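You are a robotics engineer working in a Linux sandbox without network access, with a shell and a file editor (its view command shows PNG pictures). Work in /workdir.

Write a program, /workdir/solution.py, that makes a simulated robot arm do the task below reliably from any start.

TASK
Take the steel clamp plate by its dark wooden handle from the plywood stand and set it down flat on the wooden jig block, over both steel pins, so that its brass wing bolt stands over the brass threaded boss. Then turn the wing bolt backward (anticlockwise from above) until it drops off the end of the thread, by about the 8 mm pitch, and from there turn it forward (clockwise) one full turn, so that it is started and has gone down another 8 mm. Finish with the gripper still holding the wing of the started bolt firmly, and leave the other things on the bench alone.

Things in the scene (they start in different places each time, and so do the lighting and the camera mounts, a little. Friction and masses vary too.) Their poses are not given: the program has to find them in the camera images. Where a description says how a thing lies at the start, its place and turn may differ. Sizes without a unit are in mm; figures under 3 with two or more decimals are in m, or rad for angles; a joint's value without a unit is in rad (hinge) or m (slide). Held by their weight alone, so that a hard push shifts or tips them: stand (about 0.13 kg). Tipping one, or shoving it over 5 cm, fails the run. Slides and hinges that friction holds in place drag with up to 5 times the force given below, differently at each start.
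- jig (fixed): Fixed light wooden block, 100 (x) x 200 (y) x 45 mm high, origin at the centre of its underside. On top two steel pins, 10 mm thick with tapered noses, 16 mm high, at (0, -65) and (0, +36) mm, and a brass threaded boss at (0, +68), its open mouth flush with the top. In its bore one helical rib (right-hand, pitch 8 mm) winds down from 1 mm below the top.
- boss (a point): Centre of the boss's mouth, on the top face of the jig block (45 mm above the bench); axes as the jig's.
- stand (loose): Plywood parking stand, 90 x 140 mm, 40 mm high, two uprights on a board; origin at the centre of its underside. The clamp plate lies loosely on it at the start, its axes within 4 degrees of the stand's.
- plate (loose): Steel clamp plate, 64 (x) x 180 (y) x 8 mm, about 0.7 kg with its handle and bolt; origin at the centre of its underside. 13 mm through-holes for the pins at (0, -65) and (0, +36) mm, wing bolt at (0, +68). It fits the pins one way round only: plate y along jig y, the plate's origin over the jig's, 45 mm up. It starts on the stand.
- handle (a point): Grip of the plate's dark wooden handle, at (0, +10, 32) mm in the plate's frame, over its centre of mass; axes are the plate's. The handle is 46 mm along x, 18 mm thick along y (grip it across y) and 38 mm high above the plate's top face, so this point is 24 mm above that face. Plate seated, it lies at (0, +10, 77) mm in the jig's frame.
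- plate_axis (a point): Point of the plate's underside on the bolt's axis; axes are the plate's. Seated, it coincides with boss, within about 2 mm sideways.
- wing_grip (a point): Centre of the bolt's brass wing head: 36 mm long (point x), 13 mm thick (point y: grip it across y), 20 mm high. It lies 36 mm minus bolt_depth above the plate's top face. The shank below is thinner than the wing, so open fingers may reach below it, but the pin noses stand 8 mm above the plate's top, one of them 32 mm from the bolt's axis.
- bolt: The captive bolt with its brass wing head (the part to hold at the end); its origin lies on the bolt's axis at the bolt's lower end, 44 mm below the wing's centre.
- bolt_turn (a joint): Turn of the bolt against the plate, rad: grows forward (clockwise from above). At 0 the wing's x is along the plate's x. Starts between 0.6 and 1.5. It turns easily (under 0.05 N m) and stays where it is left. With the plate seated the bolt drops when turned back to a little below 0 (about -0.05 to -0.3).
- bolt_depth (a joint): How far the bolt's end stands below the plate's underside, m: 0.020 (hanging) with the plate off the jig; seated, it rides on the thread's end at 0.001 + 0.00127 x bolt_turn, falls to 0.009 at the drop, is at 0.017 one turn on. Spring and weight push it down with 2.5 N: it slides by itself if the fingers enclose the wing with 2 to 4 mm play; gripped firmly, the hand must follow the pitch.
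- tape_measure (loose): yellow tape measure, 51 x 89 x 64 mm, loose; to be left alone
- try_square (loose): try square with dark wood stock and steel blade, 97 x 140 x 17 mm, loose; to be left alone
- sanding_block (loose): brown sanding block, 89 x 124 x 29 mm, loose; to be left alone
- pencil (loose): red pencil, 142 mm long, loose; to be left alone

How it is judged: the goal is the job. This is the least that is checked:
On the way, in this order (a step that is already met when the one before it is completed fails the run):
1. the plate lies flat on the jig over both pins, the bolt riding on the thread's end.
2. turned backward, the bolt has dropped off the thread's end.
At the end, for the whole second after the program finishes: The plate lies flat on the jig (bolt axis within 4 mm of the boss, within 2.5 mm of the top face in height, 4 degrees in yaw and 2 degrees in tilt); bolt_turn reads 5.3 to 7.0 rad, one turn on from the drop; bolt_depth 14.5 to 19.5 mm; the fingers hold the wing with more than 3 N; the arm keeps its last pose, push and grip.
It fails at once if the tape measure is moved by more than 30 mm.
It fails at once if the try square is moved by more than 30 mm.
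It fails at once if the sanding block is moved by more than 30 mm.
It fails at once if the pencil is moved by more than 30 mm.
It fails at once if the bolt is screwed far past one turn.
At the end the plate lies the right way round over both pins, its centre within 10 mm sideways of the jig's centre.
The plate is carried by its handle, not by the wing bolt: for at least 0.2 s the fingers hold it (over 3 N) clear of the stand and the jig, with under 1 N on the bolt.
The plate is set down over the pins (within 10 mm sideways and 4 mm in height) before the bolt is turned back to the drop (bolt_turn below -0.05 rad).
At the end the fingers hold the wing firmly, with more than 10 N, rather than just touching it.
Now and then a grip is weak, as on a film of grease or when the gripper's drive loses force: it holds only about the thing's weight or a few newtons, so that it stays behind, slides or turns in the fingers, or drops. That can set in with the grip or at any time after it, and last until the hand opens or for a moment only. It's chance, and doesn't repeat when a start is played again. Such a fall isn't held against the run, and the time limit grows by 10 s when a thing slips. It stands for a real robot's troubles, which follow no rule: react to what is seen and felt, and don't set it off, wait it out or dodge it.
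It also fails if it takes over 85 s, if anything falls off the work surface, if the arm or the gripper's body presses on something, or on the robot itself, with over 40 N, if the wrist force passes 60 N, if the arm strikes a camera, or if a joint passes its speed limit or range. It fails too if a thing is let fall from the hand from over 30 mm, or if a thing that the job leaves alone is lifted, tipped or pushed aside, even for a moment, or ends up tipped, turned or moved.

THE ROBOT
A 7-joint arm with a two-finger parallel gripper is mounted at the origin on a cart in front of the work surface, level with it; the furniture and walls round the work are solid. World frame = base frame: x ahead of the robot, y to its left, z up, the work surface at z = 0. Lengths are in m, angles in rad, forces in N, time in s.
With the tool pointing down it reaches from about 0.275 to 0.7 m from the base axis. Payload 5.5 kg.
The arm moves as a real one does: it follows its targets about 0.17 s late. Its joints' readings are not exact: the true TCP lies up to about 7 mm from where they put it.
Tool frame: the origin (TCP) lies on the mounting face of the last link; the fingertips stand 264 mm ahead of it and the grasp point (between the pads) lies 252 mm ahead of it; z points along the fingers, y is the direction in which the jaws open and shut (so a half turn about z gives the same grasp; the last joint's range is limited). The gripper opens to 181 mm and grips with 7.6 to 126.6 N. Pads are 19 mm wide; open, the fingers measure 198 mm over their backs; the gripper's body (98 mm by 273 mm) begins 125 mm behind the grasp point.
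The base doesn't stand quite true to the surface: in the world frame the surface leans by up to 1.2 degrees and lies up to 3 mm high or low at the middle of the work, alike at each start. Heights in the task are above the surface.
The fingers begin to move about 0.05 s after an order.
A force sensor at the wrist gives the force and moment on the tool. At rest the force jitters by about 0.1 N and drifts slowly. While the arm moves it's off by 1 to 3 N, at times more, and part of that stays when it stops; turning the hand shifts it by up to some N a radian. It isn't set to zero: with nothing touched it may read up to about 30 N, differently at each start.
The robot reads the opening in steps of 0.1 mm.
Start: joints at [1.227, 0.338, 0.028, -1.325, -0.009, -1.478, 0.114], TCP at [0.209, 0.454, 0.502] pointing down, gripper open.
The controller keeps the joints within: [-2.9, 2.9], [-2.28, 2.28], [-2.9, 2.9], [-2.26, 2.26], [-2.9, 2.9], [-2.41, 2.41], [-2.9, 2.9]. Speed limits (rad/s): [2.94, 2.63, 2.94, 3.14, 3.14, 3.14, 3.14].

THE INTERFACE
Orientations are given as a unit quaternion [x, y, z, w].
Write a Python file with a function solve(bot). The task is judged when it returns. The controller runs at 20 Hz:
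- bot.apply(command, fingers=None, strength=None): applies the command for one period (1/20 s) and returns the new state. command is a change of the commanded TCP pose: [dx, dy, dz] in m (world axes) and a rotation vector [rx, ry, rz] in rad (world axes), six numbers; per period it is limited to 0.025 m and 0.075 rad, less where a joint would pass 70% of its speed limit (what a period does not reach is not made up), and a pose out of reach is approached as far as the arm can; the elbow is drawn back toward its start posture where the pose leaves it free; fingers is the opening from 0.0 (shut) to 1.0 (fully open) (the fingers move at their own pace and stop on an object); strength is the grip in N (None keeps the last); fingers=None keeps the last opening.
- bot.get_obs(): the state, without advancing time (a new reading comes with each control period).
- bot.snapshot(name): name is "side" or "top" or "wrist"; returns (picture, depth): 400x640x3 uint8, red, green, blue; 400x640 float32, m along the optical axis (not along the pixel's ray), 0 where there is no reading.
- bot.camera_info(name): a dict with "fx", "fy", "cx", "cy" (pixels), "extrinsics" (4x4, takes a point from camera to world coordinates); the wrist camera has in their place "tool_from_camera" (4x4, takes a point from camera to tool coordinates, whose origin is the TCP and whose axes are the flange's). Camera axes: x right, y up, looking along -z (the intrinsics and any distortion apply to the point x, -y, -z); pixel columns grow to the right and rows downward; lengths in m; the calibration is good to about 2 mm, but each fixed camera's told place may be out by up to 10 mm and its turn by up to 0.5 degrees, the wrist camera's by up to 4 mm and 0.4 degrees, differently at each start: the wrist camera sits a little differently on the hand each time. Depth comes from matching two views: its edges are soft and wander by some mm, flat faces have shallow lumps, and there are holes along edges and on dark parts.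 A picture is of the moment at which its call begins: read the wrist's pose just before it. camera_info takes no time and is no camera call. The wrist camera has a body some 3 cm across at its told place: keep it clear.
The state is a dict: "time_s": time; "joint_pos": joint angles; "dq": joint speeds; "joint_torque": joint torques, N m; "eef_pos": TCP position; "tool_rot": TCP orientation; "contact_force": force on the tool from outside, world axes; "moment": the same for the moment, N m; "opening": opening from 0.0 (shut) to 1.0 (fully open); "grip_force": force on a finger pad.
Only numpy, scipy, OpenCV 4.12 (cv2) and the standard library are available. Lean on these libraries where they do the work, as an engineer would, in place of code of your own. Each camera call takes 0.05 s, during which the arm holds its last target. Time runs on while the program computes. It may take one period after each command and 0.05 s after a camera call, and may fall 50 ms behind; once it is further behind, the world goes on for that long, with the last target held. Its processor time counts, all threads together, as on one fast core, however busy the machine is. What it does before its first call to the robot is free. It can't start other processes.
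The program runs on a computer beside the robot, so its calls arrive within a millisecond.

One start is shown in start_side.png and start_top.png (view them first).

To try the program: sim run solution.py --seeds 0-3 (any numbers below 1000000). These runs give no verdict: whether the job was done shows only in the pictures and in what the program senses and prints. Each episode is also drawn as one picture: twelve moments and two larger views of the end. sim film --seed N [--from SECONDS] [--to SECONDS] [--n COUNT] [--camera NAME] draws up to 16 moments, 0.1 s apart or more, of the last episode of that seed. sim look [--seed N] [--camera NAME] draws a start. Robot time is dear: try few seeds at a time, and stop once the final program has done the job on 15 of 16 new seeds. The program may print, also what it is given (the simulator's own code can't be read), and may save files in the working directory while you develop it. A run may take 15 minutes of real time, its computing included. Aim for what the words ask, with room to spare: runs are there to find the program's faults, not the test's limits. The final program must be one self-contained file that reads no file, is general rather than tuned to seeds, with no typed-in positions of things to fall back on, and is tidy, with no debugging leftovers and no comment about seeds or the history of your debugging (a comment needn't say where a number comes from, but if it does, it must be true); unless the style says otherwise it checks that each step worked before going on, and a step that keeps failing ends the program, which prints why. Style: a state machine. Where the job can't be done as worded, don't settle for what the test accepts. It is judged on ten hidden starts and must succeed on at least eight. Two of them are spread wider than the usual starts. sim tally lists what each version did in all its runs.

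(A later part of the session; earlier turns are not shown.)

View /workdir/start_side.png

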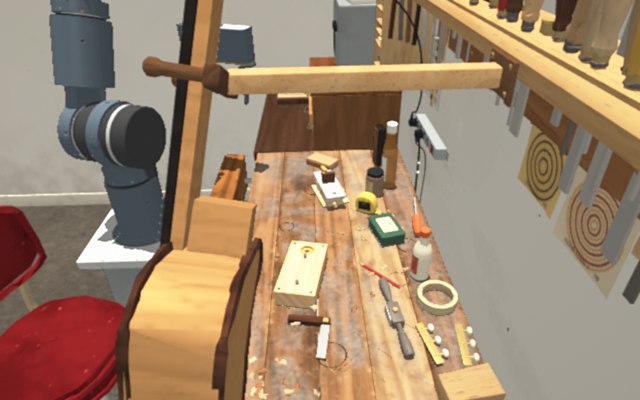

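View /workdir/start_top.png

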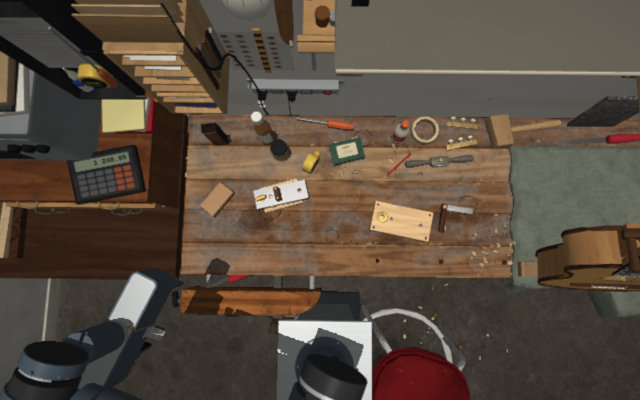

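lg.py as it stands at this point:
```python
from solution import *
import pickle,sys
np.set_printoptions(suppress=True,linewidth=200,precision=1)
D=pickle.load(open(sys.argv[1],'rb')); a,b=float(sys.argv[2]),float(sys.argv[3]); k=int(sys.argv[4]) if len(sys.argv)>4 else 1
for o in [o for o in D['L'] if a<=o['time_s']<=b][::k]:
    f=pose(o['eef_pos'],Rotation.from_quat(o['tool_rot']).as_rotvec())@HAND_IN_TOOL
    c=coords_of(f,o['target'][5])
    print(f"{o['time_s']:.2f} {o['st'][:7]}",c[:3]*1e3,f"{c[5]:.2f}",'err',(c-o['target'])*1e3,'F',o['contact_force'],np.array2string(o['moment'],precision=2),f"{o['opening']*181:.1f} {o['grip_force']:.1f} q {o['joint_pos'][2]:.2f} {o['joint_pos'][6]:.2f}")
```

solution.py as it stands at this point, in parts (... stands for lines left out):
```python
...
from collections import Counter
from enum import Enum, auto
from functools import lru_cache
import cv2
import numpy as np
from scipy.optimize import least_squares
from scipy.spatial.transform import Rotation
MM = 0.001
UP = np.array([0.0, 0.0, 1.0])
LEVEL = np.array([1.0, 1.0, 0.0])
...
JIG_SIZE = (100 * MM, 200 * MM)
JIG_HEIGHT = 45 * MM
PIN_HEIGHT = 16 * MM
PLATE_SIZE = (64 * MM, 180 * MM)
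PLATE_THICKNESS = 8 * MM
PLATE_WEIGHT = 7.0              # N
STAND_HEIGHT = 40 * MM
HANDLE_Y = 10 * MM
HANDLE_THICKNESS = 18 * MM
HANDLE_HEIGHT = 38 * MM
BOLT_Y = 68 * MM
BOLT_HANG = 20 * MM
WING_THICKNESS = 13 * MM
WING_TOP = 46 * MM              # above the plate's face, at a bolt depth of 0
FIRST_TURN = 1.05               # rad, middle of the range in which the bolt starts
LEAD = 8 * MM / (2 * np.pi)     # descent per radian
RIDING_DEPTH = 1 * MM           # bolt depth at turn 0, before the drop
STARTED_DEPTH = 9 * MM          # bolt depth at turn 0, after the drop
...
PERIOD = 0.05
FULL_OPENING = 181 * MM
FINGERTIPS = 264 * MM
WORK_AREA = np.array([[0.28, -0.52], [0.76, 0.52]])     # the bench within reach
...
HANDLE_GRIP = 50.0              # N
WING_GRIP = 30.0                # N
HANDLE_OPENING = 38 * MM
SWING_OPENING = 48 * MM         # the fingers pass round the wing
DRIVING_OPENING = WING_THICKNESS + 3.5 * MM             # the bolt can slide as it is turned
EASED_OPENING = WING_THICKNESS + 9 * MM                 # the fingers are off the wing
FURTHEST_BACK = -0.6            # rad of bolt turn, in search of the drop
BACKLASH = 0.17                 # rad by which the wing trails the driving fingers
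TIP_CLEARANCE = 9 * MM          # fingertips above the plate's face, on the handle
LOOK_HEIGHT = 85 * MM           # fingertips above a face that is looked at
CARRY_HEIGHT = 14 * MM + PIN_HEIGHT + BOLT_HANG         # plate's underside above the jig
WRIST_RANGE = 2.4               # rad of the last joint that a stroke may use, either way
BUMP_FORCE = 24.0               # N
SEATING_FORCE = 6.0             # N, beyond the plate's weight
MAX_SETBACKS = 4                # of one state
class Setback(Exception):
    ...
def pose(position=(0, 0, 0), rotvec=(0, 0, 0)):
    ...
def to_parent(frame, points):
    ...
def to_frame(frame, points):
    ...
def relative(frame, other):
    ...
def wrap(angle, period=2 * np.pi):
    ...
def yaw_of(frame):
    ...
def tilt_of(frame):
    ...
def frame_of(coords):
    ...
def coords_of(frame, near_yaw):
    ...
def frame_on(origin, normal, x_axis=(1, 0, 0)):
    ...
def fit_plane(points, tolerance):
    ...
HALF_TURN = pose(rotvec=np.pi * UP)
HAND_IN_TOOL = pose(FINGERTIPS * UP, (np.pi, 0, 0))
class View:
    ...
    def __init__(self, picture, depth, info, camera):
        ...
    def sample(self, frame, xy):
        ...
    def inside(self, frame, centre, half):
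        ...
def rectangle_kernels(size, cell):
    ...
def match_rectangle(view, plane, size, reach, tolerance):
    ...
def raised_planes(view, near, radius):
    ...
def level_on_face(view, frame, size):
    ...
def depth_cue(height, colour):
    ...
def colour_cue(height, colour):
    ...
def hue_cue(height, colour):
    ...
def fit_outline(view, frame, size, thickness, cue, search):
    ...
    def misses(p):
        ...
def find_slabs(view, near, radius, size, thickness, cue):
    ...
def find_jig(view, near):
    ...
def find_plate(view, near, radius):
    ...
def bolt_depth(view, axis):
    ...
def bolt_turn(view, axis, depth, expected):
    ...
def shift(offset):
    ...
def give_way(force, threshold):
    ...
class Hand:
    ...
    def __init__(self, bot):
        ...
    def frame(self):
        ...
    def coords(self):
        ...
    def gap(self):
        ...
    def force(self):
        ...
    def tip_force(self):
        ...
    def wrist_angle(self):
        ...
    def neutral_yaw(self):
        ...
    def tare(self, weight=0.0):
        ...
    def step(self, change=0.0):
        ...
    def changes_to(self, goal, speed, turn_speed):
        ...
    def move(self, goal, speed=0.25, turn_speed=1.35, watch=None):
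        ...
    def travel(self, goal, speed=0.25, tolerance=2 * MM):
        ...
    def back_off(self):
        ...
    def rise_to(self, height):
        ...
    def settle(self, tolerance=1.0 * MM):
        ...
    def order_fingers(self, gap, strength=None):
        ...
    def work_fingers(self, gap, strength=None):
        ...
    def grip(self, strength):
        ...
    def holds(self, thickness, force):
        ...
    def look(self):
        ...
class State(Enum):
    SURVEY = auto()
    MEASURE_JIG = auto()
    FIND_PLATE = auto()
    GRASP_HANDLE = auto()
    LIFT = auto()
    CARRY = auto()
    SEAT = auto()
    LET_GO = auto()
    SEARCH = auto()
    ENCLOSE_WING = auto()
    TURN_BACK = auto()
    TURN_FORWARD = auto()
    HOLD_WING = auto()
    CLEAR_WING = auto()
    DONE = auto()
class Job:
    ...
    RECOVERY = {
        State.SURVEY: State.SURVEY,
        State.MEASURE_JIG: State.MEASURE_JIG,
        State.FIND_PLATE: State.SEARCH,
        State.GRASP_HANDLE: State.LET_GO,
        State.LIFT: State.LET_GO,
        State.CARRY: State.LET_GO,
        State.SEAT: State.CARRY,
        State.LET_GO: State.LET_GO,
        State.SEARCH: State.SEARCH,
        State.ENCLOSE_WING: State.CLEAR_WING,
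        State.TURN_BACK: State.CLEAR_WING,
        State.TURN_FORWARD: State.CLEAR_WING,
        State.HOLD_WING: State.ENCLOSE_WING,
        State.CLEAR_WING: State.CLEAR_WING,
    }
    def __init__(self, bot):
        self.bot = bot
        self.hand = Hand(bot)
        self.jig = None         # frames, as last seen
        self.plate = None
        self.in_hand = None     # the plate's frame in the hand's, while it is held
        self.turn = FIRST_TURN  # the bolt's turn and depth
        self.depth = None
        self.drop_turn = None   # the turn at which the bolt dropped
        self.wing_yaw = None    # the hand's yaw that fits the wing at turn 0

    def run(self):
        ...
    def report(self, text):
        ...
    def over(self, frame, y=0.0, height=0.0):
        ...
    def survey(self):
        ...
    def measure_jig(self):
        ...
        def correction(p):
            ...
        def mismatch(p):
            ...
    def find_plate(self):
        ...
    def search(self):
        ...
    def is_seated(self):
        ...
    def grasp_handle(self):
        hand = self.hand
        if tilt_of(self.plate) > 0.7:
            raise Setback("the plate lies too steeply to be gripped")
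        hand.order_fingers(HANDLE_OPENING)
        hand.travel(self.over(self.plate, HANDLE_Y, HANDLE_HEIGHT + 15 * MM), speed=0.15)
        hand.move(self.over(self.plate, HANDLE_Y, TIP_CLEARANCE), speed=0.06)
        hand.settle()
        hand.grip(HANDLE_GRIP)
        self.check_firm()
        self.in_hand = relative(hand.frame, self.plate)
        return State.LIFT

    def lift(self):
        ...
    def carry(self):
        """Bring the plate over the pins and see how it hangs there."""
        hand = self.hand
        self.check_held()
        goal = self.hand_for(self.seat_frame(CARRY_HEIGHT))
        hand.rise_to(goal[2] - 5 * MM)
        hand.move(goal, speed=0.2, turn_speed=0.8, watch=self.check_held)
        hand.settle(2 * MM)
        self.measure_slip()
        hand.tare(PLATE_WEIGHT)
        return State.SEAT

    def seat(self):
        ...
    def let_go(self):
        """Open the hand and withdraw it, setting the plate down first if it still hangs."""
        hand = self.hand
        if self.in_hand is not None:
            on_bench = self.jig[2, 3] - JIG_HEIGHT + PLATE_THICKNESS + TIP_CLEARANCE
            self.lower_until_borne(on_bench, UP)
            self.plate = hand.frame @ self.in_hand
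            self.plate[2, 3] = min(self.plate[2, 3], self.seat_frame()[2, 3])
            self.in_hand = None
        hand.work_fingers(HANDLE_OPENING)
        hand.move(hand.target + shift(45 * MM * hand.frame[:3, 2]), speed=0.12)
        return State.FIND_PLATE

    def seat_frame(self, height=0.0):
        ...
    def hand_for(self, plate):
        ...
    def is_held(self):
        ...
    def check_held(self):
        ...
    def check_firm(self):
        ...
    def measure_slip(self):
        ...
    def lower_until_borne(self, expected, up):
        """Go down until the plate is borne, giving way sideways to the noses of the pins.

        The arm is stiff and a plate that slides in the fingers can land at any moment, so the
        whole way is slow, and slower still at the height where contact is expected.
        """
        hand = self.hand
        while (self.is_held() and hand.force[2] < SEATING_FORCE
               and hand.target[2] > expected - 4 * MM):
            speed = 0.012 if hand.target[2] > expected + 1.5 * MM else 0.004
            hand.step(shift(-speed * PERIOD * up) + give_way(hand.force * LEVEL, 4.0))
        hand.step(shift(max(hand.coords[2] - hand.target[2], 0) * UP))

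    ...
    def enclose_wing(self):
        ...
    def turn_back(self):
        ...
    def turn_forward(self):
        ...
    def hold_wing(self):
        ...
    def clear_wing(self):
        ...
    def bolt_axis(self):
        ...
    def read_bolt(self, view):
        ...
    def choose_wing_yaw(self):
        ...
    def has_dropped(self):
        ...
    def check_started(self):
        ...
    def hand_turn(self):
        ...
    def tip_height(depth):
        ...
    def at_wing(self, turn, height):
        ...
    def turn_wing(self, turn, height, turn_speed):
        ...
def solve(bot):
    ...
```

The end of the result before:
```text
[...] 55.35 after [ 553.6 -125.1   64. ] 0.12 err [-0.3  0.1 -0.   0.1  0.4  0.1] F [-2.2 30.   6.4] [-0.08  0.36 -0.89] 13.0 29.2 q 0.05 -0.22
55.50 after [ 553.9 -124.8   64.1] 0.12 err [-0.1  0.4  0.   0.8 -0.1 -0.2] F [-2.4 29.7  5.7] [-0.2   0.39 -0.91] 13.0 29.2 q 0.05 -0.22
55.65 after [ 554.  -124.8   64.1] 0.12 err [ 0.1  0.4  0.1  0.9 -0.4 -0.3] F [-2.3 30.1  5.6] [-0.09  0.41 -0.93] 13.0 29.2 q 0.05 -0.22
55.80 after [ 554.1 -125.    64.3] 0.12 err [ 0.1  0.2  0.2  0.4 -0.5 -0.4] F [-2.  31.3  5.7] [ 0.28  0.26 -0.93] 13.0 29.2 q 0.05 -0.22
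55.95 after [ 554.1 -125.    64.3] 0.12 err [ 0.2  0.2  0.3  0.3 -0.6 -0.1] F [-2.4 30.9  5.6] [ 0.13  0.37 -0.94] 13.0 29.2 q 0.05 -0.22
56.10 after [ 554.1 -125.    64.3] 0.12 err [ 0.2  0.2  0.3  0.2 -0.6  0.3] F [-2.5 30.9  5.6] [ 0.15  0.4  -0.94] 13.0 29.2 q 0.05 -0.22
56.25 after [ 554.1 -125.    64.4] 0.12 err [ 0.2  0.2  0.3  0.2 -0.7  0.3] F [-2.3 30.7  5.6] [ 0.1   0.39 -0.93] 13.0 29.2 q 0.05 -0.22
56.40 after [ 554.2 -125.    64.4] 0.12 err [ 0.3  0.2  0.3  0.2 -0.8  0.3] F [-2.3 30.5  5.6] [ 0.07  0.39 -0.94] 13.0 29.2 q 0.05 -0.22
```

```bash
cd /workdir; python3 lg.py d/r42958.pkl 15.8 19.5 2 | cut -c1-140; python3 - <<'E'
from solution import *
import pickle
np.set_printoptions(suppress=True,linewidth=200,precision=2)
D=pickle.load(open('d/r42958.pkl','rb'))
for s in D['S']:
    if s['st'] in('carry','seat'):
        o=s['o'];f=pose(o['eef_pos'],Rotation.from_quat(o['tool_rot']).as_rotvec())@HAND_IN_TOOL
        V=View(s['im'],s['d'],s['info'],f@s['cam']); p=find_plate(V,f[:3,3],.12)
        print(s['st'],coords_of(relative(f,p),0)*1e3,coords_of(relative(s['jig'],p),0)*1e3)
E
```

```text
15.80 carry [ 539.5 -177.7  111.5] -0.22 err [-1.4  3.1  1.  -0.8 -2.9  1.4] F [-0.7 28.8  0.5] [-0.22  0.2  -0.89] 17.8 50.0 q -0.04 -0.01
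16.20 seat [ 541.4 -179.9  111.2] -0.22 err [ 0.5  1.   0.8  0.8 -2.2  1.1] F [-1.2 30.5  0. ] [ 0.07  0.21 -0.87] 17.8 50.0 q -0.03 -0.01
16.30 seat [ 541.4 -180.3  111.3] -0.22 err [ 0.5  0.5  0.8 -0.  -2.4  1.5] F [-1.4 30.7 -0.3] [ 0.08  0.19 -0.87] 17.8 50.0 q -0.03 -0.01
16.40 seat [ 541.4 -180.6  111. ] -0.21 err [ 0.4  0.3  0.6 -0.2 -2.2  2.4] F [-1.4 30.5  0.1] [ 0.07  0.23 -0.86] 17.8 50.0 q -0.03 -0.01
16.50 seat [ 541.5 -180.7  110.8] -0.22 err [ 0.5  0.2  0.4 -0.  -1.7  1.5] F [-1.2 30.7  0.4] [ 0.08  0.22 -0.88] 17.8 50.0 q -0.02 -0.01
16.60 seat [ 541.6 -180.8  110.7] -0.22 err [ 0.7  0.1  0.8 -0.  -1.3  0.9] F [-1.3 30.7  0.3] [ 0.09  0.22 -0.88] 17.8 50.0 q -0.02 -0.01
16.70 seat [ 541.9 -181.   110.5] -0.22 err [ 1.  -0.1  1.9 -0.1 -1.2  0.4] F [-0.9 30.6  0.4] [ 0.09  0.21 -0.88] 17.8 50.0 q -0.02 -0.01
16.80 seat [ 542.2 -181.2  110.4] -0.22 err [ 1.2 -0.2  2.9 -0.2 -1.2  0.2] F [-1.  30.8  0.2] [ 0.08  0.22 -0.88] 17.8 50.0 q -0.01 -0.01
16.90 seat [ 542.6 -181.3  110. ] -0.22 err [ 1.7 -0.4  3.8 -0.4 -1.8  0.1] F [-0.7 30.6  1.1] [ 0.08  0.18 -0.89] 17.8 50.0 q -0.01 -0.00
17.00 seat [ 542.3 -181.2  108.2] -0.22 err [ 1.4 -0.3  3.2 -0.4 -1.6  0. ] F [-1.  30.6  0.4] [ 0.08  0.22 -0.87] 17.8 50.0 q -0.01 -0.00
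17.10 seat [ 541.4 -181.   106.4] -0.22 err [ 0.6 -0.1  2.6 -0.1 -0.5 -0. ] F [-1.4 30.8 -0.1] [ 0.09  0.24 -0.88] 17.8 50.0 q -0.01 -0.00
17.20 seat [ 541.3 -181.   105.1] -0.22 err [ 0.5 -0.1  2.5 -0.2 -0.6 -0. ] F [-1.4 30.8  0.5] [ 0.08  0.22 -0.88] 17.8 50.0 q -0.00 -0.00
17.30 seat [ 541.3 -181.   103.9] -0.22 err [ 0.5 -0.1  2.5 -0.2 -0.9 -0. ] F [-1.3 30.9  0.3] [ 0.08  0.21 -0.89] 17.8 50.0 q -0.00 -0.00
17.40 seat [ 541.3 -181.   102.8] -0.22 err [ 0.5 -0.1  2.6 -0.3 -1.1 -0.1] F [-1.4 30.8  0.4] [ 0.08  0.22 -0.88] 17.8 50.0 q 0.00 0.00
17.50 seat [ 541.3 -181.1  101.7] -0.22 err [ 0.5 -0.1  2.7 -0.4 -1.5 -0.1] F [-1.4 30.7  0.4] [ 0.08  0.23 -0.89] 17.8 50.0 q 0.00 0.00
17.60 seat [ 541.3 -181.1  100.7] -0.22 err [ 0.6 -0.1  2.9 -0.4 -1.9 -0.1] F [-1.3 30.6  0.5] [ 0.09  0.22 -0.87] 17.8 50.0 q 0.00 0.00
17.70 seat [ 541.4 -181.1   99.8] -0.22 err [ 0.7 -0.1  3.1 -0.5 -2.3 -0.1] F [-1.2 30.6  0.3] [ 0.08  0.21 -0.87] 17.8 50.0 q 0.01 0.00
17.80 seat [ 541.5 -181.1   98.8] -0.22 err [ 0.8 -0.1  3.4 -0.6 -2.8 -0.1] F [-1.2 30.2  0.2] [ 0.08  0.22 -0.87] 17.8 50.0 q 0.01 0.00
17.90 seat [ 541.4 -181.2   97.6] -0.22 err [ 0.8 -0.1  3.4 -0.7 -2.7 -0.1] F [-1.6 30.6  0.6] [ 0.08  0.22 -0.88] 17.8 50.0 q 0.01 0.00
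18.00 seat [ 541.2 -181.1   95.9] -0.22 err [ 0.6 -0.1  2.8 -0.4 -1.9 -0.1] F [-1.6 30.6  0.4] [ 0.08  0.22 -0.87] 17.8 50.0 q 0.01 0.01
18.10 seat [ 541.  -181.1   94.3] -0.22 err [ 0.4 -0.   2.5 -0.3 -1.2 -0.1] F [-1.1 30.6  0.4] [ 0.09  0.22 -0.88] 17.8 50.0 q 0.01 0.01
18.20 seat [ 541.  -181.1   93. ] -0.22 err [ 0.4 -0.   2.4 -0.2 -1.  -0.1] F [-1.5 30.3  0.3] [ 0.09  0.22 -0.87] 17.8 50.0 q 0.01 0.01
18.30 seat [ 540.9 -181.1   91.8] -0.22 err [ 0.4 -0.1  2.4 -0.3 -1.  -0.1] F [-1.3 30.6  0.2] [ 0.08  0.2  -0.87] 17.8 50.0 q 0.02 0.01
18.40 seat [ 540.9 -181.1   90.6] -0.22 err [ 0.4 -0.1  2.4 -0.3 -1.1 -0.1] F [-1.5 30.9  0.2] [ 0.09  0.22 -0.88] 17.8 50.0 q 0.02 0.01
18.50 seat [ 540.9 -181.1   89.4] -0.22 err [ 0.4 -0.   2.4 -0.3 -1.  -0.1] F [-1.1 30.4  0.1] [ 0.09  0.21 -0.87] 17.8 50.0 q 0.02 0.01
18.60 seat [ 540.9 -181.1   88.2] -0.22 err [ 0.4 -0.   2.3 -0.3 -1.  -0.1] F [-1.3 30.4  0.1] [ 0.07  0.22 -0.88] 17.8 50.0 q 0.02 0.01
18.70 seat [ 540.8 -181.1   87. ] -0.22 err [ 0.4 -0.   2.3 -0.2 -1.  -0.1] F [-1.  30.5  0.1] [ 0.09  0.2  -0.88] 17.8 50.0 q 0.02 0.01
18.80 seat [ 540.8 -181.1   85.8] -0.22 err [ 0.4 -0.   2.3 -0.2 -1.  -0.1] F [-1.2 30.4  0.5] [ 0.09  0.21 -0.88] 17.8 50.0 q 0.02 0.01
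18.90 seat [ 540.8 -181.1   84.6] -0.22 err [ 0.4 -0.   2.3 -0.2 -1.  -0.1] F [-1.2 30.5  0.6] [ 0.09  0.22 -0.89] 17.8 50.0 q 0.02 0.01
19.00 seat [ 540.8 -181.2   83.4] -0.22 err [ 0.4 -0.1  2.4 -0.3 -1.  -0.1] F [-1.4 30.2  2.8] [ 0.12  0.24 -0.87] 17.8 50.0 q 0.02 0.01
19.10 seat [ 540.8 -181.2   82.3] -0.22 err [ 0.4 -0.1  2.5 -0.3 -1.1 -0.1] F [-1.5 30.4  2.9] [ 0.2   0.32 -0.85] 17.8 50.0 q 0.02 0.01
19.20 seat [ 540.7 -181.2   81.1] -0.22 err [ 0.4 -0.1  2.4 -0.3 -1.1 -0.1] F [-1.5 30.5  2.9] [ 0.2   0.33 -0.86] 17.8 50.0 q 0.02 0.01
19.30 seat [ 540.7 -181.2   79.8] -0.22 err [ 0.4 -0.1  2.4 -0.3 -1.1 -0.1] F [-1.6 30.6  3.4] [ 0.18  0.32 -0.86] 17.8 50.0 q 0.03 0.01
19.40 seat [ 540.7 -181.2   78.6] -0.22 err [ 0.4 -0.1  2.4 -0.3 -1.  -0.1] F [-1.7 30.8  2.8] [ 0.17  0.32 -0.86] 17.8 50.0 q 0.03 0.01
19.50 seat [ 540.6 -181.2   77.4] -0.22 err [ 0.4 -0.1  2.3 -0.3 -1.  -0.1] F [-1.6 30.6  2.9] [ 0.17  0.33 -0.86] 17.8 50.0 q 0.03 0.01
carry [  0.16 -10.03  -9.46  -0.1   -1.83   0.19] [-1.62 -0.04 58.75  0.04 -3.52 -3.31]
seat [  0.28  -9.93 -14.32   0.8    1.01  -0.19] [ 0.87 -0.14  8.44  0.34  0.96 -0.45]
```

```bash
cd /workdir; python3 - <<'E'
s=open('solution.py').read()
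def rep(a,b):
    global s
    assert s.count(a)==1,(s.count(a),a)
    s=s.replace(a,b)
rep('''        hand.step(shift(max(hand.coords[2] - hand.target[2], 0) * UP))
''','''        if hand.force[2] >= SEATING_FORCE:
            hand.back_off()
''')
rep('''            on_bench = self.jig[2, 3] - JIG_HEIGHT + PLATE_THICKNESS + TIP_CLEARANCE
            self.lower_until_borne(on_bench, UP)
''','''            self.lower_until_borne(self.rest_height, UP)
''')
rep('''        self.in_hand = relative(hand.frame, self.plate)
        return State.LIFT''','''        self.in_hand = relative(hand.frame, self.plate)
        self.rest_height = hand.coords[2]
        return State.LIFT''')
rep('''        goal = self.hand_for(self.seat_frame(CARRY_HEIGHT))
''','''        self.rest_height = self.seat_frame(-JIG_HEIGHT)[2, 3] + TIP_CLEARANCE
        goal = self.hand_for(self.seat_frame(CARRY_HEIGHT))
''')
rep('''        self.jig = None         # frames, as last seen
        self.plate = None
        self.in_hand = None     # the plate's frame in the hand's, while it is held
        self.turn = FIRST_TURN  # the bolt's turn and depth
        self.depth = None
        self.drop_turn = None   # the turn at which the bolt dropped
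        self.wing_yaw = None    # the hand's yaw that fits the wing at turn 0
''','''        self.jig = None             # frames, as last seen
        self.plate = None
        self.in_hand = None         # the plate's frame in the hand's, while it is held
        self.rest_height = None     # the lowest the hand need go to put the plate down
        self.turn = FIRST_TURN      # the bolt's turn and depth
        self.depth = None
        self.drop_turn = None       # the turn at which the bolt dropped
        self.wing_yaw = None        # the hand's yaw that fits the wing at turn 0
''')
open('solution.py','w').write(s)
E
rm d/r* pics/look*; for s in $(seq 100 147); do echo "$s $(sim look --seed $s --camera top | cut -d' ' -f2)"; done > looks.txt
python3 - <<'E'
import cv2,numpy as np
ims=[]
for l in open('/workdir/looks.txt'):
    s,p=l.split(); im=cv2.imread(p)[125:275,180:480].copy(); cv2.putText(im,s,(3,145),0,.6,(255,255,255),2); ims.append(im)
cv2.imwrite('/workdir/m.png',np.vstack([np.hstack(ims[i:i+6]) for i in range(0,48,6)]))
E
```

View /workdir/m.png

```bash
cd /workdir; sed -n '325,$p' solution.py
```

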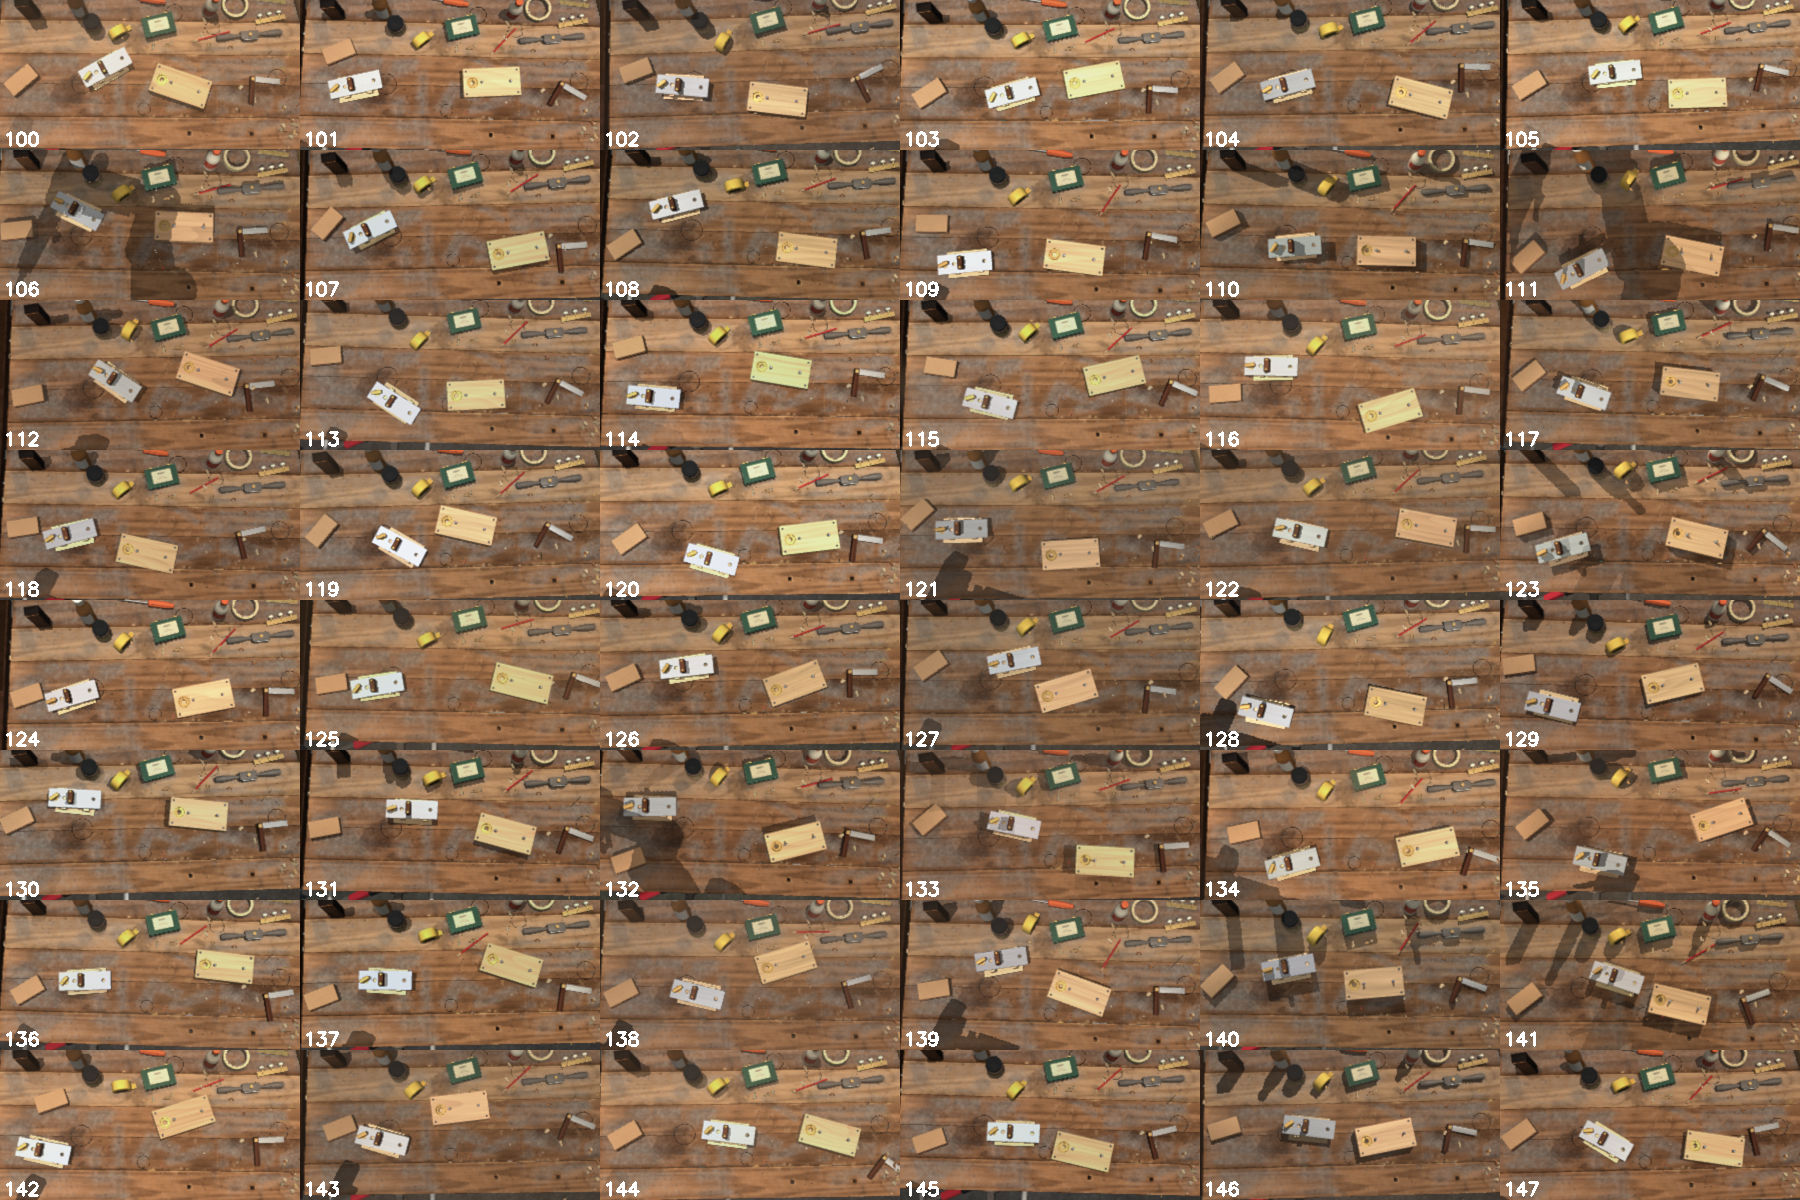

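```text
            handle = view.inside(frame, (0, HANDLE_Y, HANDLE_HEIGHT), (23 * MM, 7 * MM, 5 * MM))
            wing = view.inside(frame, (0, BOLT_Y, 35 * MM), (15 * MM, 15 * MM, 16 * MM))
            if len(handle) > 40 and len(wing) > 40:
                return frame
    raise Setback("the plate is not to be seen, handle up, from the wrist")


def bolt_depth(view, axis):
    """The bolt's depth, from the top of its wing. `axis` is on the plate's face."""
    points = view.inside(axis, (0, 0, 35 * MM), (3.5 * MM, 3.5 * MM, 16 * MM))
    if len(points) < 8:
        raise Setback("the wing is not to be seen")
    return WING_TOP - np.median(points[:, 2])


def bolt_turn(view, axis, depth, expected):
    """The bolt's turn nearest to the one expected; the fingers must be clear of the wing."""
    points = view.inside(axis, (0, 0, WING_TOP - depth), (20 * MM, 20 * MM, 4 * MM))[:, :2]
    points = points[np.linalg.norm(points, axis=1) < 19 * MM]
    if len(points) < 60:
        raise Setback("too little of the wing is to be seen")
    x, y = np.linalg.eigh(np.cov(points.T))[1][:, 1]
    return expected + wrap(-np.arctan2(y, x) - expected, np.pi)


# -------------------------------------------------------------------- motion

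def shift(offset):
    """Change of coordinates for a plain translation."""
    return np.r_[offset, 0, 0, 0]


def give_way(force, threshold):
    """One period's change of coordinates that relieves a force above the threshold."""
    size = np.linalg.norm(force)
    distance = np.clip((size - threshold) * 0.03 * MM, 0, 0.4 * MM)
    return shift(force * distance / max(size, threshold))


class Hand:
    """The arm, gripper and wrist camera. Targets are coordinates as in `frame_of`."""

    def __init__(self, bot):
        self.bot = bot
        self.state = bot.get_obs()
        self.target = coords_of(self.frame, 0.0)
        self.info = bot.camera_info("wrist")
        self.camera = relative(HAND_IN_TOOL, np.array(self.info["tool_from_camera"]))
        self.fingers = self.strength = None
        self.tare()

    @property
    def frame(self):
        turn = Rotation.from_quat(self.state["tool_rot"]).as_rotvec()
        return pose(self.state["eef_pos"], turn) @ HAND_IN_TOOL

    @property
    def coords(self):
        return coords_of(self.frame, self.target[5])

    @property
    def gap(self):
        return self.state["opening"] * FULL_OPENING

    @property
    def force(self):
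        return self.state["contact_force"] - self.force_zero

    @property
    def tip_force(self):
        """Sideways force on the fingertips, from the moment: it drifts less as the hand turns."""
        return np.cross(UP, self.state["moment"] - self.moment_zero) / FINGERTIPS

    @property
    def wrist_angle(self):
        """The last joint's angle; it grows as the yaw falls."""
        return self.state["joint_pos"][6]

    @property
    def neutral_yaw(self):
        """The yaw at which the last joint is in the middle of its range."""
        return self.coords[5] + self.wrist_angle

    def tare(self, weight=0.0):
        """Zero the force sensor. The hand must touch nothing but a load of that weight."""
        self.force_zero = self.state["contact_force"] + weight * UP
        self.moment_zero = np.array(self.state["moment"])

    def step(self, change=0.0):
        """Change the target and let one period pass."""
        before = frame_of(self.target) @ np.linalg.inv(HAND_IN_TOOL)
        self.target = self.target + change
        after = frame_of(self.target) @ np.linalg.inv(HAND_IN_TOOL)
        turn = Rotation.from_matrix(after[:3, :3] @ before[:3, :3].T).as_rotvec()
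        self.state = self.bot.apply(np.r_[after[:3, 3] - before[:3, 3], turn],
                                    fingers=self.fingers, strength=self.strength)

    def changes_to(self, goal, speed, turn_speed):
        """Changes of target, one a period, along a straight line with soft ends."""
        change = goal - self.target
        duration = max(np.linalg.norm(change[:3]) / speed, np.linalg.norm(change[3:]) / turn_speed)
        shares = np.convolve(np.ones(int(duration / PERIOD) + 1), np.hanning(9)[1:-1])
        return np.outer(shares / shares.sum(), change)

    def move(self, goal, speed=0.25, turn_speed=1.35, watch=None):
        """Move along a line, stopping at a bump; `watch` is called after every period."""
        offset = goal[:3] - self.target[:3]
        heading = offset / max(np.linalg.norm(offset), 1e-9)
        for change in self.changes_to(goal, speed, turn_speed):
            self.step(change)
            resistance = self.force - max(self.force @ heading, 0) * heading
            if np.linalg.norm(resistance) > BUMP_FORCE:
                self.back_off()
                raise Setback("the hand ran into something")
            if watch:
                watch()

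    def travel(self, goal, speed=0.25, tolerance=2 * MM):
        """Take the empty hand to a free place, and zero the force sensor there."""
        self.move(goal, speed)
        self.settle(tolerance)
        self.tare()

    def back_off(self):
        """Take the target back to where the hand is, and a little the way it is pushed."""
        retreat = shift(np.clip(self.force / BUMP_FORCE, -1, 1) * MM)
        correction = self.coords + retreat - self.target
        limits = np.r_[[20 * MM] * 3, [0.04] * 3]
        count = int(np.max(np.abs(correction) / limits)) + 1
        for _ in range(count):
            self.step(correction / count)

    def rise_to(self, height):
        if self.target[2] < height:
            self.move(np.r_[self.target[:2], height, self.target[3:]], speed=0.15)

    def settle(self, tolerance=1.0 * MM):
        """Wait for the arm to catch up with its target."""
        for _ in range(20):
            self.step()
            error = self.coords - self.target
            if np.linalg.norm(error[:3]) < tolerance and np.linalg.norm(error[3:]) < 0.01:
                return
        if np.linalg.norm(error[:3]) > 6 * MM or np.linalg.norm(error[3:]) > 0.05:
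            self.target = self.coords
            raise Setback("the arm does not reach its target")

    def order_fingers(self, gap, strength=None):
        self.fingers, self.strength = gap / FULL_OPENING, strength or self.strength

    def work_fingers(self, gap, strength=None):
        """Order an opening and wait until the fingers stand still."""
        self.order_fingers(gap, strength)
        gaps = []
        while len(gaps) < 5 or (np.ptp(gaps[-3:]) > 0.35 * MM and len(gaps) < 40):
            self.step()
            gaps.append(self.gap)

    def grip(self, strength):
        """Close on a thing, with no tracking error left that the arm would push it with."""
        self.step(shift(self.coords[:3] - self.target[:3]))
        self.work_fingers(0.0, strength)

    def holds(self, thickness, force):
        return abs(self.gap - thickness) < 3 * MM and self.state["grip_force"] > force

    def look(self):
        self.state = self.bot.get_obs()
        return View(*self.bot.snapshot("wrist"), self.info, self.frame @ self.camera)


# ------------------------------------------------------------------- the job

class State(Enum):
    SURVEY = auto()
    MEASURE_JIG = auto()
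    FIND_PLATE = auto()
    GRASP_HANDLE = auto()
    LIFT = auto()
    CARRY = auto()
    SEAT = auto()
    LET_GO = auto()
    SEARCH = auto()
    ENCLOSE_WING = auto()
    TURN_BACK = auto()
    TURN_FORWARD = auto()
    HOLD_WING = auto()
    CLEAR_WING = auto()
    DONE = auto()


class Job:
    """Each state is the method of its name: it returns the next state or raises Setback."""

    RECOVERY = {
        State.SURVEY: State.SURVEY,
        State.MEASURE_JIG: State.MEASURE_JIG,
        State.FIND_PLATE: State.SEARCH,
        State.GRASP_HANDLE: State.LET_GO,
        State.LIFT: State.LET_GO,
        State.CARRY: State.LET_GO,
        State.SEAT: State.CARRY,
        State.LET_GO: State.LET_GO,
        State.SEARCH: State.SEARCH,
        State.ENCLOSE_WING: State.CLEAR_WING,
        State.TURN_BACK: State.CLEAR_WING,
        State.TURN_FORWARD: State.CLEAR_WING,
        State.HOLD_WING: State.ENCLOSE_WING,
        State.CLEAR_WING: State.CLEAR_WING,
    }

    def __init__(self, bot):
        self.bot = bot
        self.hand = Hand(bot)
        self.jig = None             # frames, as last seen
        self.plate = None
        self.in_hand = None         # the plate's frame in the hand's, while it is held
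        self.rest_height = None     # the lowest the hand need go to put the plate down
        self.turn = FIRST_TURN      # the bolt's turn and depth
        self.depth = None
        self.drop_turn = None       # the turn at which the bolt dropped
        self.wing_yaw = None        # the hand's yaw that fits the wing at turn 0

    def run(self):
        state, setbacks = State.SURVEY, Counter()
        while state is not State.DONE:
            try:
                state = getattr(self, state.name.lower())()
            except Setback as why:
                setbacks[state] += 1
                self.report(f"{state.name}: {why}")
                if setbacks[state] >= MAX_SETBACKS:
                    self.report(f"giving up, as {state.name} keeps failing")
                    return
                state = self.RECOVERY[state]

    def report(self, text):
        print(f"{self.hand.state['time_s']:5.1f} s  {text}")

    def over(self, frame, y=0.0, height=0.0):
        """Hand coordinates over a point of the frame's y axis, parallel to the frame."""
        return coords_of(frame @ pose((0, y, height)), self.hand.neutral_yaw)

    # Finding things

    def survey(self):
        """Find the jig and the plate roughly, as raised rectangles in the top picture."""
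        info = self.bot.camera_info("top")
        view = View(*self.bot.snapshot("top"), info, np.array(info["extrinsics"]))
        centre, reach = WORK_AREA.mean(axis=0), np.ptp(WORK_AREA, axis=0) / 2
        bench = fit_plane(view.inside(np.eye(4), (*centre, 0), (*reach, 25 * MM))[::5], 4 * MM)
        found = []
        for size, height in ((JIG_SIZE, JIG_HEIGHT), (PLATE_SIZE, STAND_HEIGHT + PLATE_THICKNESS)):
            plane = frame_on(np.r_[centre, bench[2, 3] + height], bench[:3, 2])
            score, frame = match_rectangle(view, plane, size, reach, 13 * MM)
            if score < 0.5:
                raise Setback("the jig and the plate are not both to be seen from above")
            found.append(frame)
        self.jig, self.plate = found
        return State.MEASURE_JIG

    def measure_jig(self):
        """Look at the jig before and after a half turn of the hand.

        An error in the camera's mount shows with opposite signs in the two looks, so the
        mean is the jig's frame, and the difference corrects the mount.
        """
        hand = self.hand
        hand.order_fingers(FULL_OPENING)
        goal = self.over(self.jig, height=0.125)
        bearing = np.arctan2(goal[1], goal[0])
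        goal[5] = bearing + np.clip(wrap(goal[5] - bearing, np.pi), -0.6, 0.6) + np.pi / 2
        sights, hands = [], []
        for turn in (0.0, -np.pi):
            hand.travel(goal + np.r_[np.zeros(5), turn], speed=0.3)
            sights.append(find_jig(hand.look(), self.jig[:3, 3]))
            hands.append(hand.frame)
        first, second = (relative(h, s) for h, s in zip(hands, sights))

        def correction(p):
            return pose((p[0], p[1], 0), (p[2], p[3], 0))

        def mismatch(p):
            error = relative(hands[0] @ correction(p) @ first, hands[1] @ correction(p) @ second)
            return np.r_[error[:2, 3], error[:2, 2]] / MM

        mount = least_squares(mismatch, np.zeros(4)).x
        if np.linalg.norm(mount[:2]) > 9 * MM or abs(yaw_of(relative(*sights))) > 0.02:
            raise Setback("the two looks at the jig disagree")
        hand.camera = correction(mount) @ hand.camera
        self.jig = hands[0] @ correction(mount) @ first @ pose(
            rotvec=yaw_of(relative(*sights)) / 2 * UP)
        return State.FIND_PLATE

    def find_plate(self):
        """Look at the plate from close above, and decide what it needs next."""
        hand = self.hand
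        goal = np.r_[self.plate[:3, 3] + LOOK_HEIGHT * UP, 0, 0, wrap(yaw_of(self.plate), np.pi)]
        goal[:2] -= 25 * MM * frame_of(goal)[:2, 0]
        goal[2] = max(goal[2], self.jig[2, 3] + LOOK_HEIGHT)
        hand.order_fingers(FULL_OPENING / 2)
        hand.travel(goal)
        view = hand.look()
        self.plate = find_plate(view, self.plate[:3, 3], 0.16)
        if self.is_seated():
            self.read_bolt(view)
            return State.ENCLOSE_WING
        if self.drop_turn is not None:
            raise Setback("the plate has left its seat with the bolt in the thread")
        return State.GRASP_HANDLE

    def search(self):
        """The plate is not where it was expected: look round from higher up."""
        hand = self.hand
        hand.rise_to(0.2)
        hand.order_fingers(FULL_OPENING)
        hand.travel(np.r_[hand.target[:3], 0, 0, wrap(hand.target[5] + 0.8, np.pi)])
        self.plate = find_plate(hand.look(), hand.target[:3], 0.3)
        return State.FIND_PLATE

    def is_seated(self):
        error = relative(self.seat_frame(), self.plate)
        return (np.linalg.norm(error[:2, 3]) < 5 * MM and abs(error[2, 3]) < 2.5 * MM
                and abs(yaw_of(error)) < 0.07 and tilt_of(error) < 0.025)

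    # Moving the plate

    def grasp_handle(self):
        hand = self.hand
        if tilt_of(self.plate) > 0.7:
            raise Setback("the plate lies too steeply to be gripped")
        hand.order_fingers(HANDLE_OPENING)
        hand.travel(self.over(self.plate, HANDLE_Y, HANDLE_HEIGHT + 15 * MM), speed=0.15)
        hand.move(self.over(self.plate, HANDLE_Y, TIP_CLEARANCE), speed=0.06)
        hand.settle()
        hand.grip(HANDLE_GRIP)
        self.check_firm()
        self.in_hand = relative(hand.frame, self.plate)
        self.rest_height = hand.coords[2]
        return State.LIFT

    def lift(self):
        """Lift the plate just clear and then to carrying height, seeing that it comes along."""
        hand = self.hand
        resting = self.plate[2, 3]
        droop = np.sin(tilt_of(self.plate)) * PLATE_SIZE[1] / 2
        carrying = max(resting + BOLT_HANG + 12 * MM, self.seat_frame(CARRY_HEIGHT)[2, 3] + droop)
        for rise, speed in ((12 * MM, 0.04), (carrying - resting - 12 * MM, 0.12)):
            hand.move(hand.target + shift(rise * UP), speed, watch=self.check_firm)
            hand.settle(3 * MM)
            if self.measure_slip() > 3 * MM:
                raise Setback("the plate slides in the fingers")
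        return State.CARRY

    def carry(self):
        """Bring the plate over the pins and see how it hangs there."""
        hand = self.hand
        self.check_held()
        self.rest_height = self.seat_frame(-JIG_HEIGHT)[2, 3] + TIP_CLEARANCE
        goal = self.hand_for(self.seat_frame(CARRY_HEIGHT))
        hand.rise_to(goal[2] - 5 * MM)
        hand.move(goal, speed=0.2, turn_speed=0.8, watch=self.check_held)
        hand.settle(2 * MM)
        self.measure_slip()
        hand.tare(PLATE_WEIGHT)
        return State.SEAT

    def seat(self):
        """Line the plate up with the pins, lower it until it is borne, and see that it is flat."""
        hand = self.hand
        up = self.jig[:3, 2]
        seated = self.hand_for(self.seat_frame())
        hand.move(seated + shift((hand.target[2] - seated[2]) * up), 0.03, 0.5, self.check_held)
        hand.settle()
        self.lower_until_borne(seated[2], up)
        self.check_held()
        self.measure_slip()
        if not self.is_seated():
            gap = relative(self.seat_frame(), self.plate)[2, 3]
            raise Setback(f"the plate is not seated ({gap / MM:.0f} mm above the jig)")
        self.in_hand = None
        return State.LET_GO

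    def let_go(self):
        """Open the hand and withdraw it, setting the plate down first if it still hangs."""
        hand = self.hand
        if self.in_hand is not None:
            self.lower_until_borne(self.rest_height, UP)
            self.plate = hand.frame @ self.in_hand
            self.plate[2, 3] = min(self.plate[2, 3], self.seat_frame()[2, 3])
            self.in_hand = None
        hand.work_fingers(HANDLE_OPENING)
        hand.move(hand.target + shift(45 * MM * hand.frame[:3, 2]), speed=0.12)
        return State.FIND_PLATE

    def seat_frame(self, height=0.0):
        """The plate's frame when it is over the pins, its underside that high above the jig."""
        return self.jig @ pose((PLATE_THICKNESS + height) * UP)

    def hand_for(self, plate):
        """Hand coordinates that put the held plate at that frame."""
        return self.over(plate @ np.linalg.inv(self.in_hand))

    def is_held(self):
        return self.hand.gap > HANDLE_THICKNESS - 3 * MM

    def check_held(self):
        if not self.is_held():
            raise Setback("the plate has slipped out of the fingers")

    def check_firm(self):
        self.check_held()
        if not self.hand.holds(HANDLE_THICKNESS, HANDLE_GRIP / 2):
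            raise Setback("the grip on the handle is weak")

    def measure_slip(self):
        """See how the plate lies in the hand; returns how far it has moved there."""
        view = self.hand.look()
        before = self.hand.frame @ self.in_hand
        self.plate = find_plate(view, before[:3, 3], 0.12)
        self.in_hand = relative(self.hand.frame, self.plate)
        if to_frame(self.plate, self.hand.frame[:3, 3])[2] > HANDLE_HEIGHT:
            self.in_hand = None
            raise Setback("the plate has dropped below the fingers")
        return np.linalg.norm(relative(before, self.plate)[:3, 3])

    def lower_until_borne(self, expected, up):
        """Go down until the plate is borne, giving way sideways to the noses of the pins.

        The arm is stiff and a plate that slides in the fingers can land at any moment, so the
        whole way is slow, and slower still at the height where contact is expected.
        """
        hand = self.hand
        while (self.is_held() and hand.force[2] < SEATING_FORCE
               and hand.target[2] > expected - 4 * MM):
            speed = 0.012 if hand.target[2] > expected + 1.5 * MM else 0.004
            hand.step(shift(-speed * PERIOD * up) + give_way(hand.force * LEVEL, 4.0))
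        if hand.force[2] >= SEATING_FORCE:
            hand.back_off()

    # Starting the bolt

    def enclose_wing(self):
        """Put the fingers round the wing with play, the last joint ready for a stroke."""
        hand = self.hand
        hand.work_fingers(SWING_OPENING, WING_GRIP)
        hand.tare()
        self.choose_wing_yaw()
        if np.linalg.norm(to_frame(self.bolt_axis(), hand.target[:3])[:2]) > 6 * MM:
            hand.travel(self.at_wing(self.turn, WING_TOP + 12 * MM), speed=0.15)
        hand.travel(self.at_wing(self.turn, self.tip_height(self.depth) + 3 * MM), 0.06, 1 * MM)
        self.read_bolt(hand.look())
        if abs(self.hand_turn() - self.turn) > 0.3:
            raise Setback("the wing is not square to the fingers")
        hand.work_fingers(DRIVING_OPENING)
        if abs(hand.gap - DRIVING_OPENING) > 1.5 * MM:
            raise Setback("the fingers do not close round the wing")
        return State.TURN_BACK if self.drop_turn is None else State.TURN_FORWARD

    def turn_back(self):
        """Turn backward until the wing is seen to drop.

        The friction of a driving finger can hold the bolt up, so near the thread's end it is
        turned in small steps, and the fingers ease off before each look.
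        """
        hand = self.hand
        height = self.tip_height(STARTED_DEPTH)
        for turn in np.arange(0.0, FURTHEST_BACK, -0.07):
            self.turn_wing(turn - BACKLASH, height, 0.9)
            self.turn = self.hand_turn() + BACKLASH
            hand.work_fingers(EASED_OPENING)
            hand.tare()
            self.depth = bolt_depth(hand.look(), self.bolt_axis())
            if self.has_dropped():
                self.drop_turn = self.turn
                self.report(f"the bolt dropped at {self.turn:.2f} rad, to {self.depth / MM:.1f} mm")
                return State.TURN_FORWARD
        raise Setback("the bolt does not drop")

    def turn_forward(self):
        """One stroke forward, as far as the last joint allows, following the pitch."""
        hand = self.hand
        room = WRIST_RANGE - hand.wrist_angle
        last_stroke = self.drop_turn + 2 * np.pi <= self.hand_turn() + room + BACKLASH
        end = self.drop_turn + 2 * np.pi if last_stroke else self.hand_turn() + room
        self.turn_wing(end, self.tip_height(STARTED_DEPTH + LEAD * end), 1.1)
        hand.settle(3 * MM)
        self.turn = self.hand_turn() - BACKLASH
        self.depth = bolt_depth(hand.look(), self.bolt_axis())
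        self.check_started()
        return State.HOLD_WING if last_stroke else State.ENCLOSE_WING

    def hold_wing(self):
        """Grip the wing firmly, and see that the bolt is where one turn puts it."""
        hand = self.hand
        hand.work_fingers(EASED_OPENING)
        hand.settle()
        hand.tare()
        hand.grip(WING_GRIP)
        for _ in range(16):
            hand.step(give_way(hand.force - 3.0 * UP, 3.0))     # lean lightly on the thread
        self.turn = self.hand_turn()
        self.depth = bolt_depth(hand.look(), self.bolt_axis())
        self.check_started()
        hand.step()
        if not hand.holds(WING_THICKNESS, 0.6 * WING_GRIP):
            raise Setback("no firm grip on the wing")
        self.report(f"done: bolt at {self.turn:.2f} rad and {self.depth / MM:.1f} mm, "
                    f"held with {hand.state['grip_force']:.0f} N")
        return State.DONE

    def clear_wing(self):
        """Take the hand off the wing, to look at the plate and the bolt afresh."""
        hand = self.hand
        hand.work_fingers(SWING_OPENING)
        hand.tare()
        hand.rise_to(self.plate[2, 3] + WING_TOP + 15 * MM)
        return State.FIND_PLATE

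    def bolt_axis(self):
        """Frame on the seated plate's face at the bolt, upright as the jig is."""
        origin = to_parent(self.plate, (0, BOLT_Y, 0))
        return frame_on(origin, self.jig[:3, 2], self.plate[:3, 0])

    def read_bolt(self, view):
        """Measure the bolt with the fingers clear of it, and judge whether it has dropped."""
        self.depth = bolt_depth(view, self.bolt_axis())
        self.turn = bolt_turn(view, self.bolt_axis(), self.depth, self.turn)
        if not self.has_dropped():
            self.drop_turn = None
        elif self.drop_turn is None:
            if self.wing_yaw is None or self.turn > 0.1:
                raise Setback("the bolt does not ride on the thread's end")
            self.drop_turn = self.turn

    def choose_wing_yaw(self):
        """Of the yaws that fit the wing, take the nearest that leaves room for the next stroke."""
        hand = self.hand
        yaw = hand.target[5] + wrap(yaw_of(self.plate) - self.turn - hand.target[5], np.pi)
        if self.drop_turn is None:
            stroke = FURTHEST_BACK - BACKLASH - self.turn
        else:
            stroke = min(self.drop_turn + 2 * np.pi - self.turn, np.pi / 2)
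        end_angle = hand.neutral_yaw - yaw + stroke
        if abs(end_angle) > WRIST_RANGE + BACKLASH / 2:
            yaw += np.copysign(np.pi, end_angle)
        self.wing_yaw = yaw + self.turn

    def has_dropped(self):
        return self.depth - LEAD * self.turn > (RIDING_DEPTH + STARTED_DEPTH) / 2

    def check_started(self):
        if abs(self.depth - STARTED_DEPTH - LEAD * self.turn) > 2.5 * MM:
            raise Setback(f"the bolt does not follow the thread: {self.depth / MM:.1f} mm deep "
                          f"at {self.turn:.2f} rad")

    def hand_turn(self):
        """The bolt's turn at which the wing would be square to the fingers."""
        return self.wing_yaw - self.hand.coords[5]

    @staticmethod
    def tip_height(depth):
        """Height of the fingertips above the plate that covers the wing and clears the pin."""
        return max(WING_TOP - depth - 19 * MM, 13 * MM)

    def at_wing(self, turn, height):
        return np.r_[self.over(self.bolt_axis(), height=height)[:5], self.wing_yaw - turn]

    def turn_wing(self, turn, height, turn_speed):
        """Turn the hand round the loosely enclosed wing, giving way sideways."""
        hand = self.hand
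        hand.order_fingers(DRIVING_OPENING)
        changes = hand.changes_to(self.at_wing(turn, height), 0.02, turn_speed)
        for change in np.vstack([changes, np.zeros((2, 6))]):
            hand.step(change + give_way(hand.tip_force, 5.0))
            jammed = max(hand.state["grip_force"], np.linalg.norm(hand.force)) > BUMP_FORCE
            if jammed or hand.gap > EASED_OPENING + 2 * MM:
                self.turn = self.hand_turn()
                hand.back_off()
                raise Setback("the bolt jams" if jammed else "the wing forces the fingers apart")


def solve(bot):
    cv2.setNumThreads(1)
    Job(bot).run()
```

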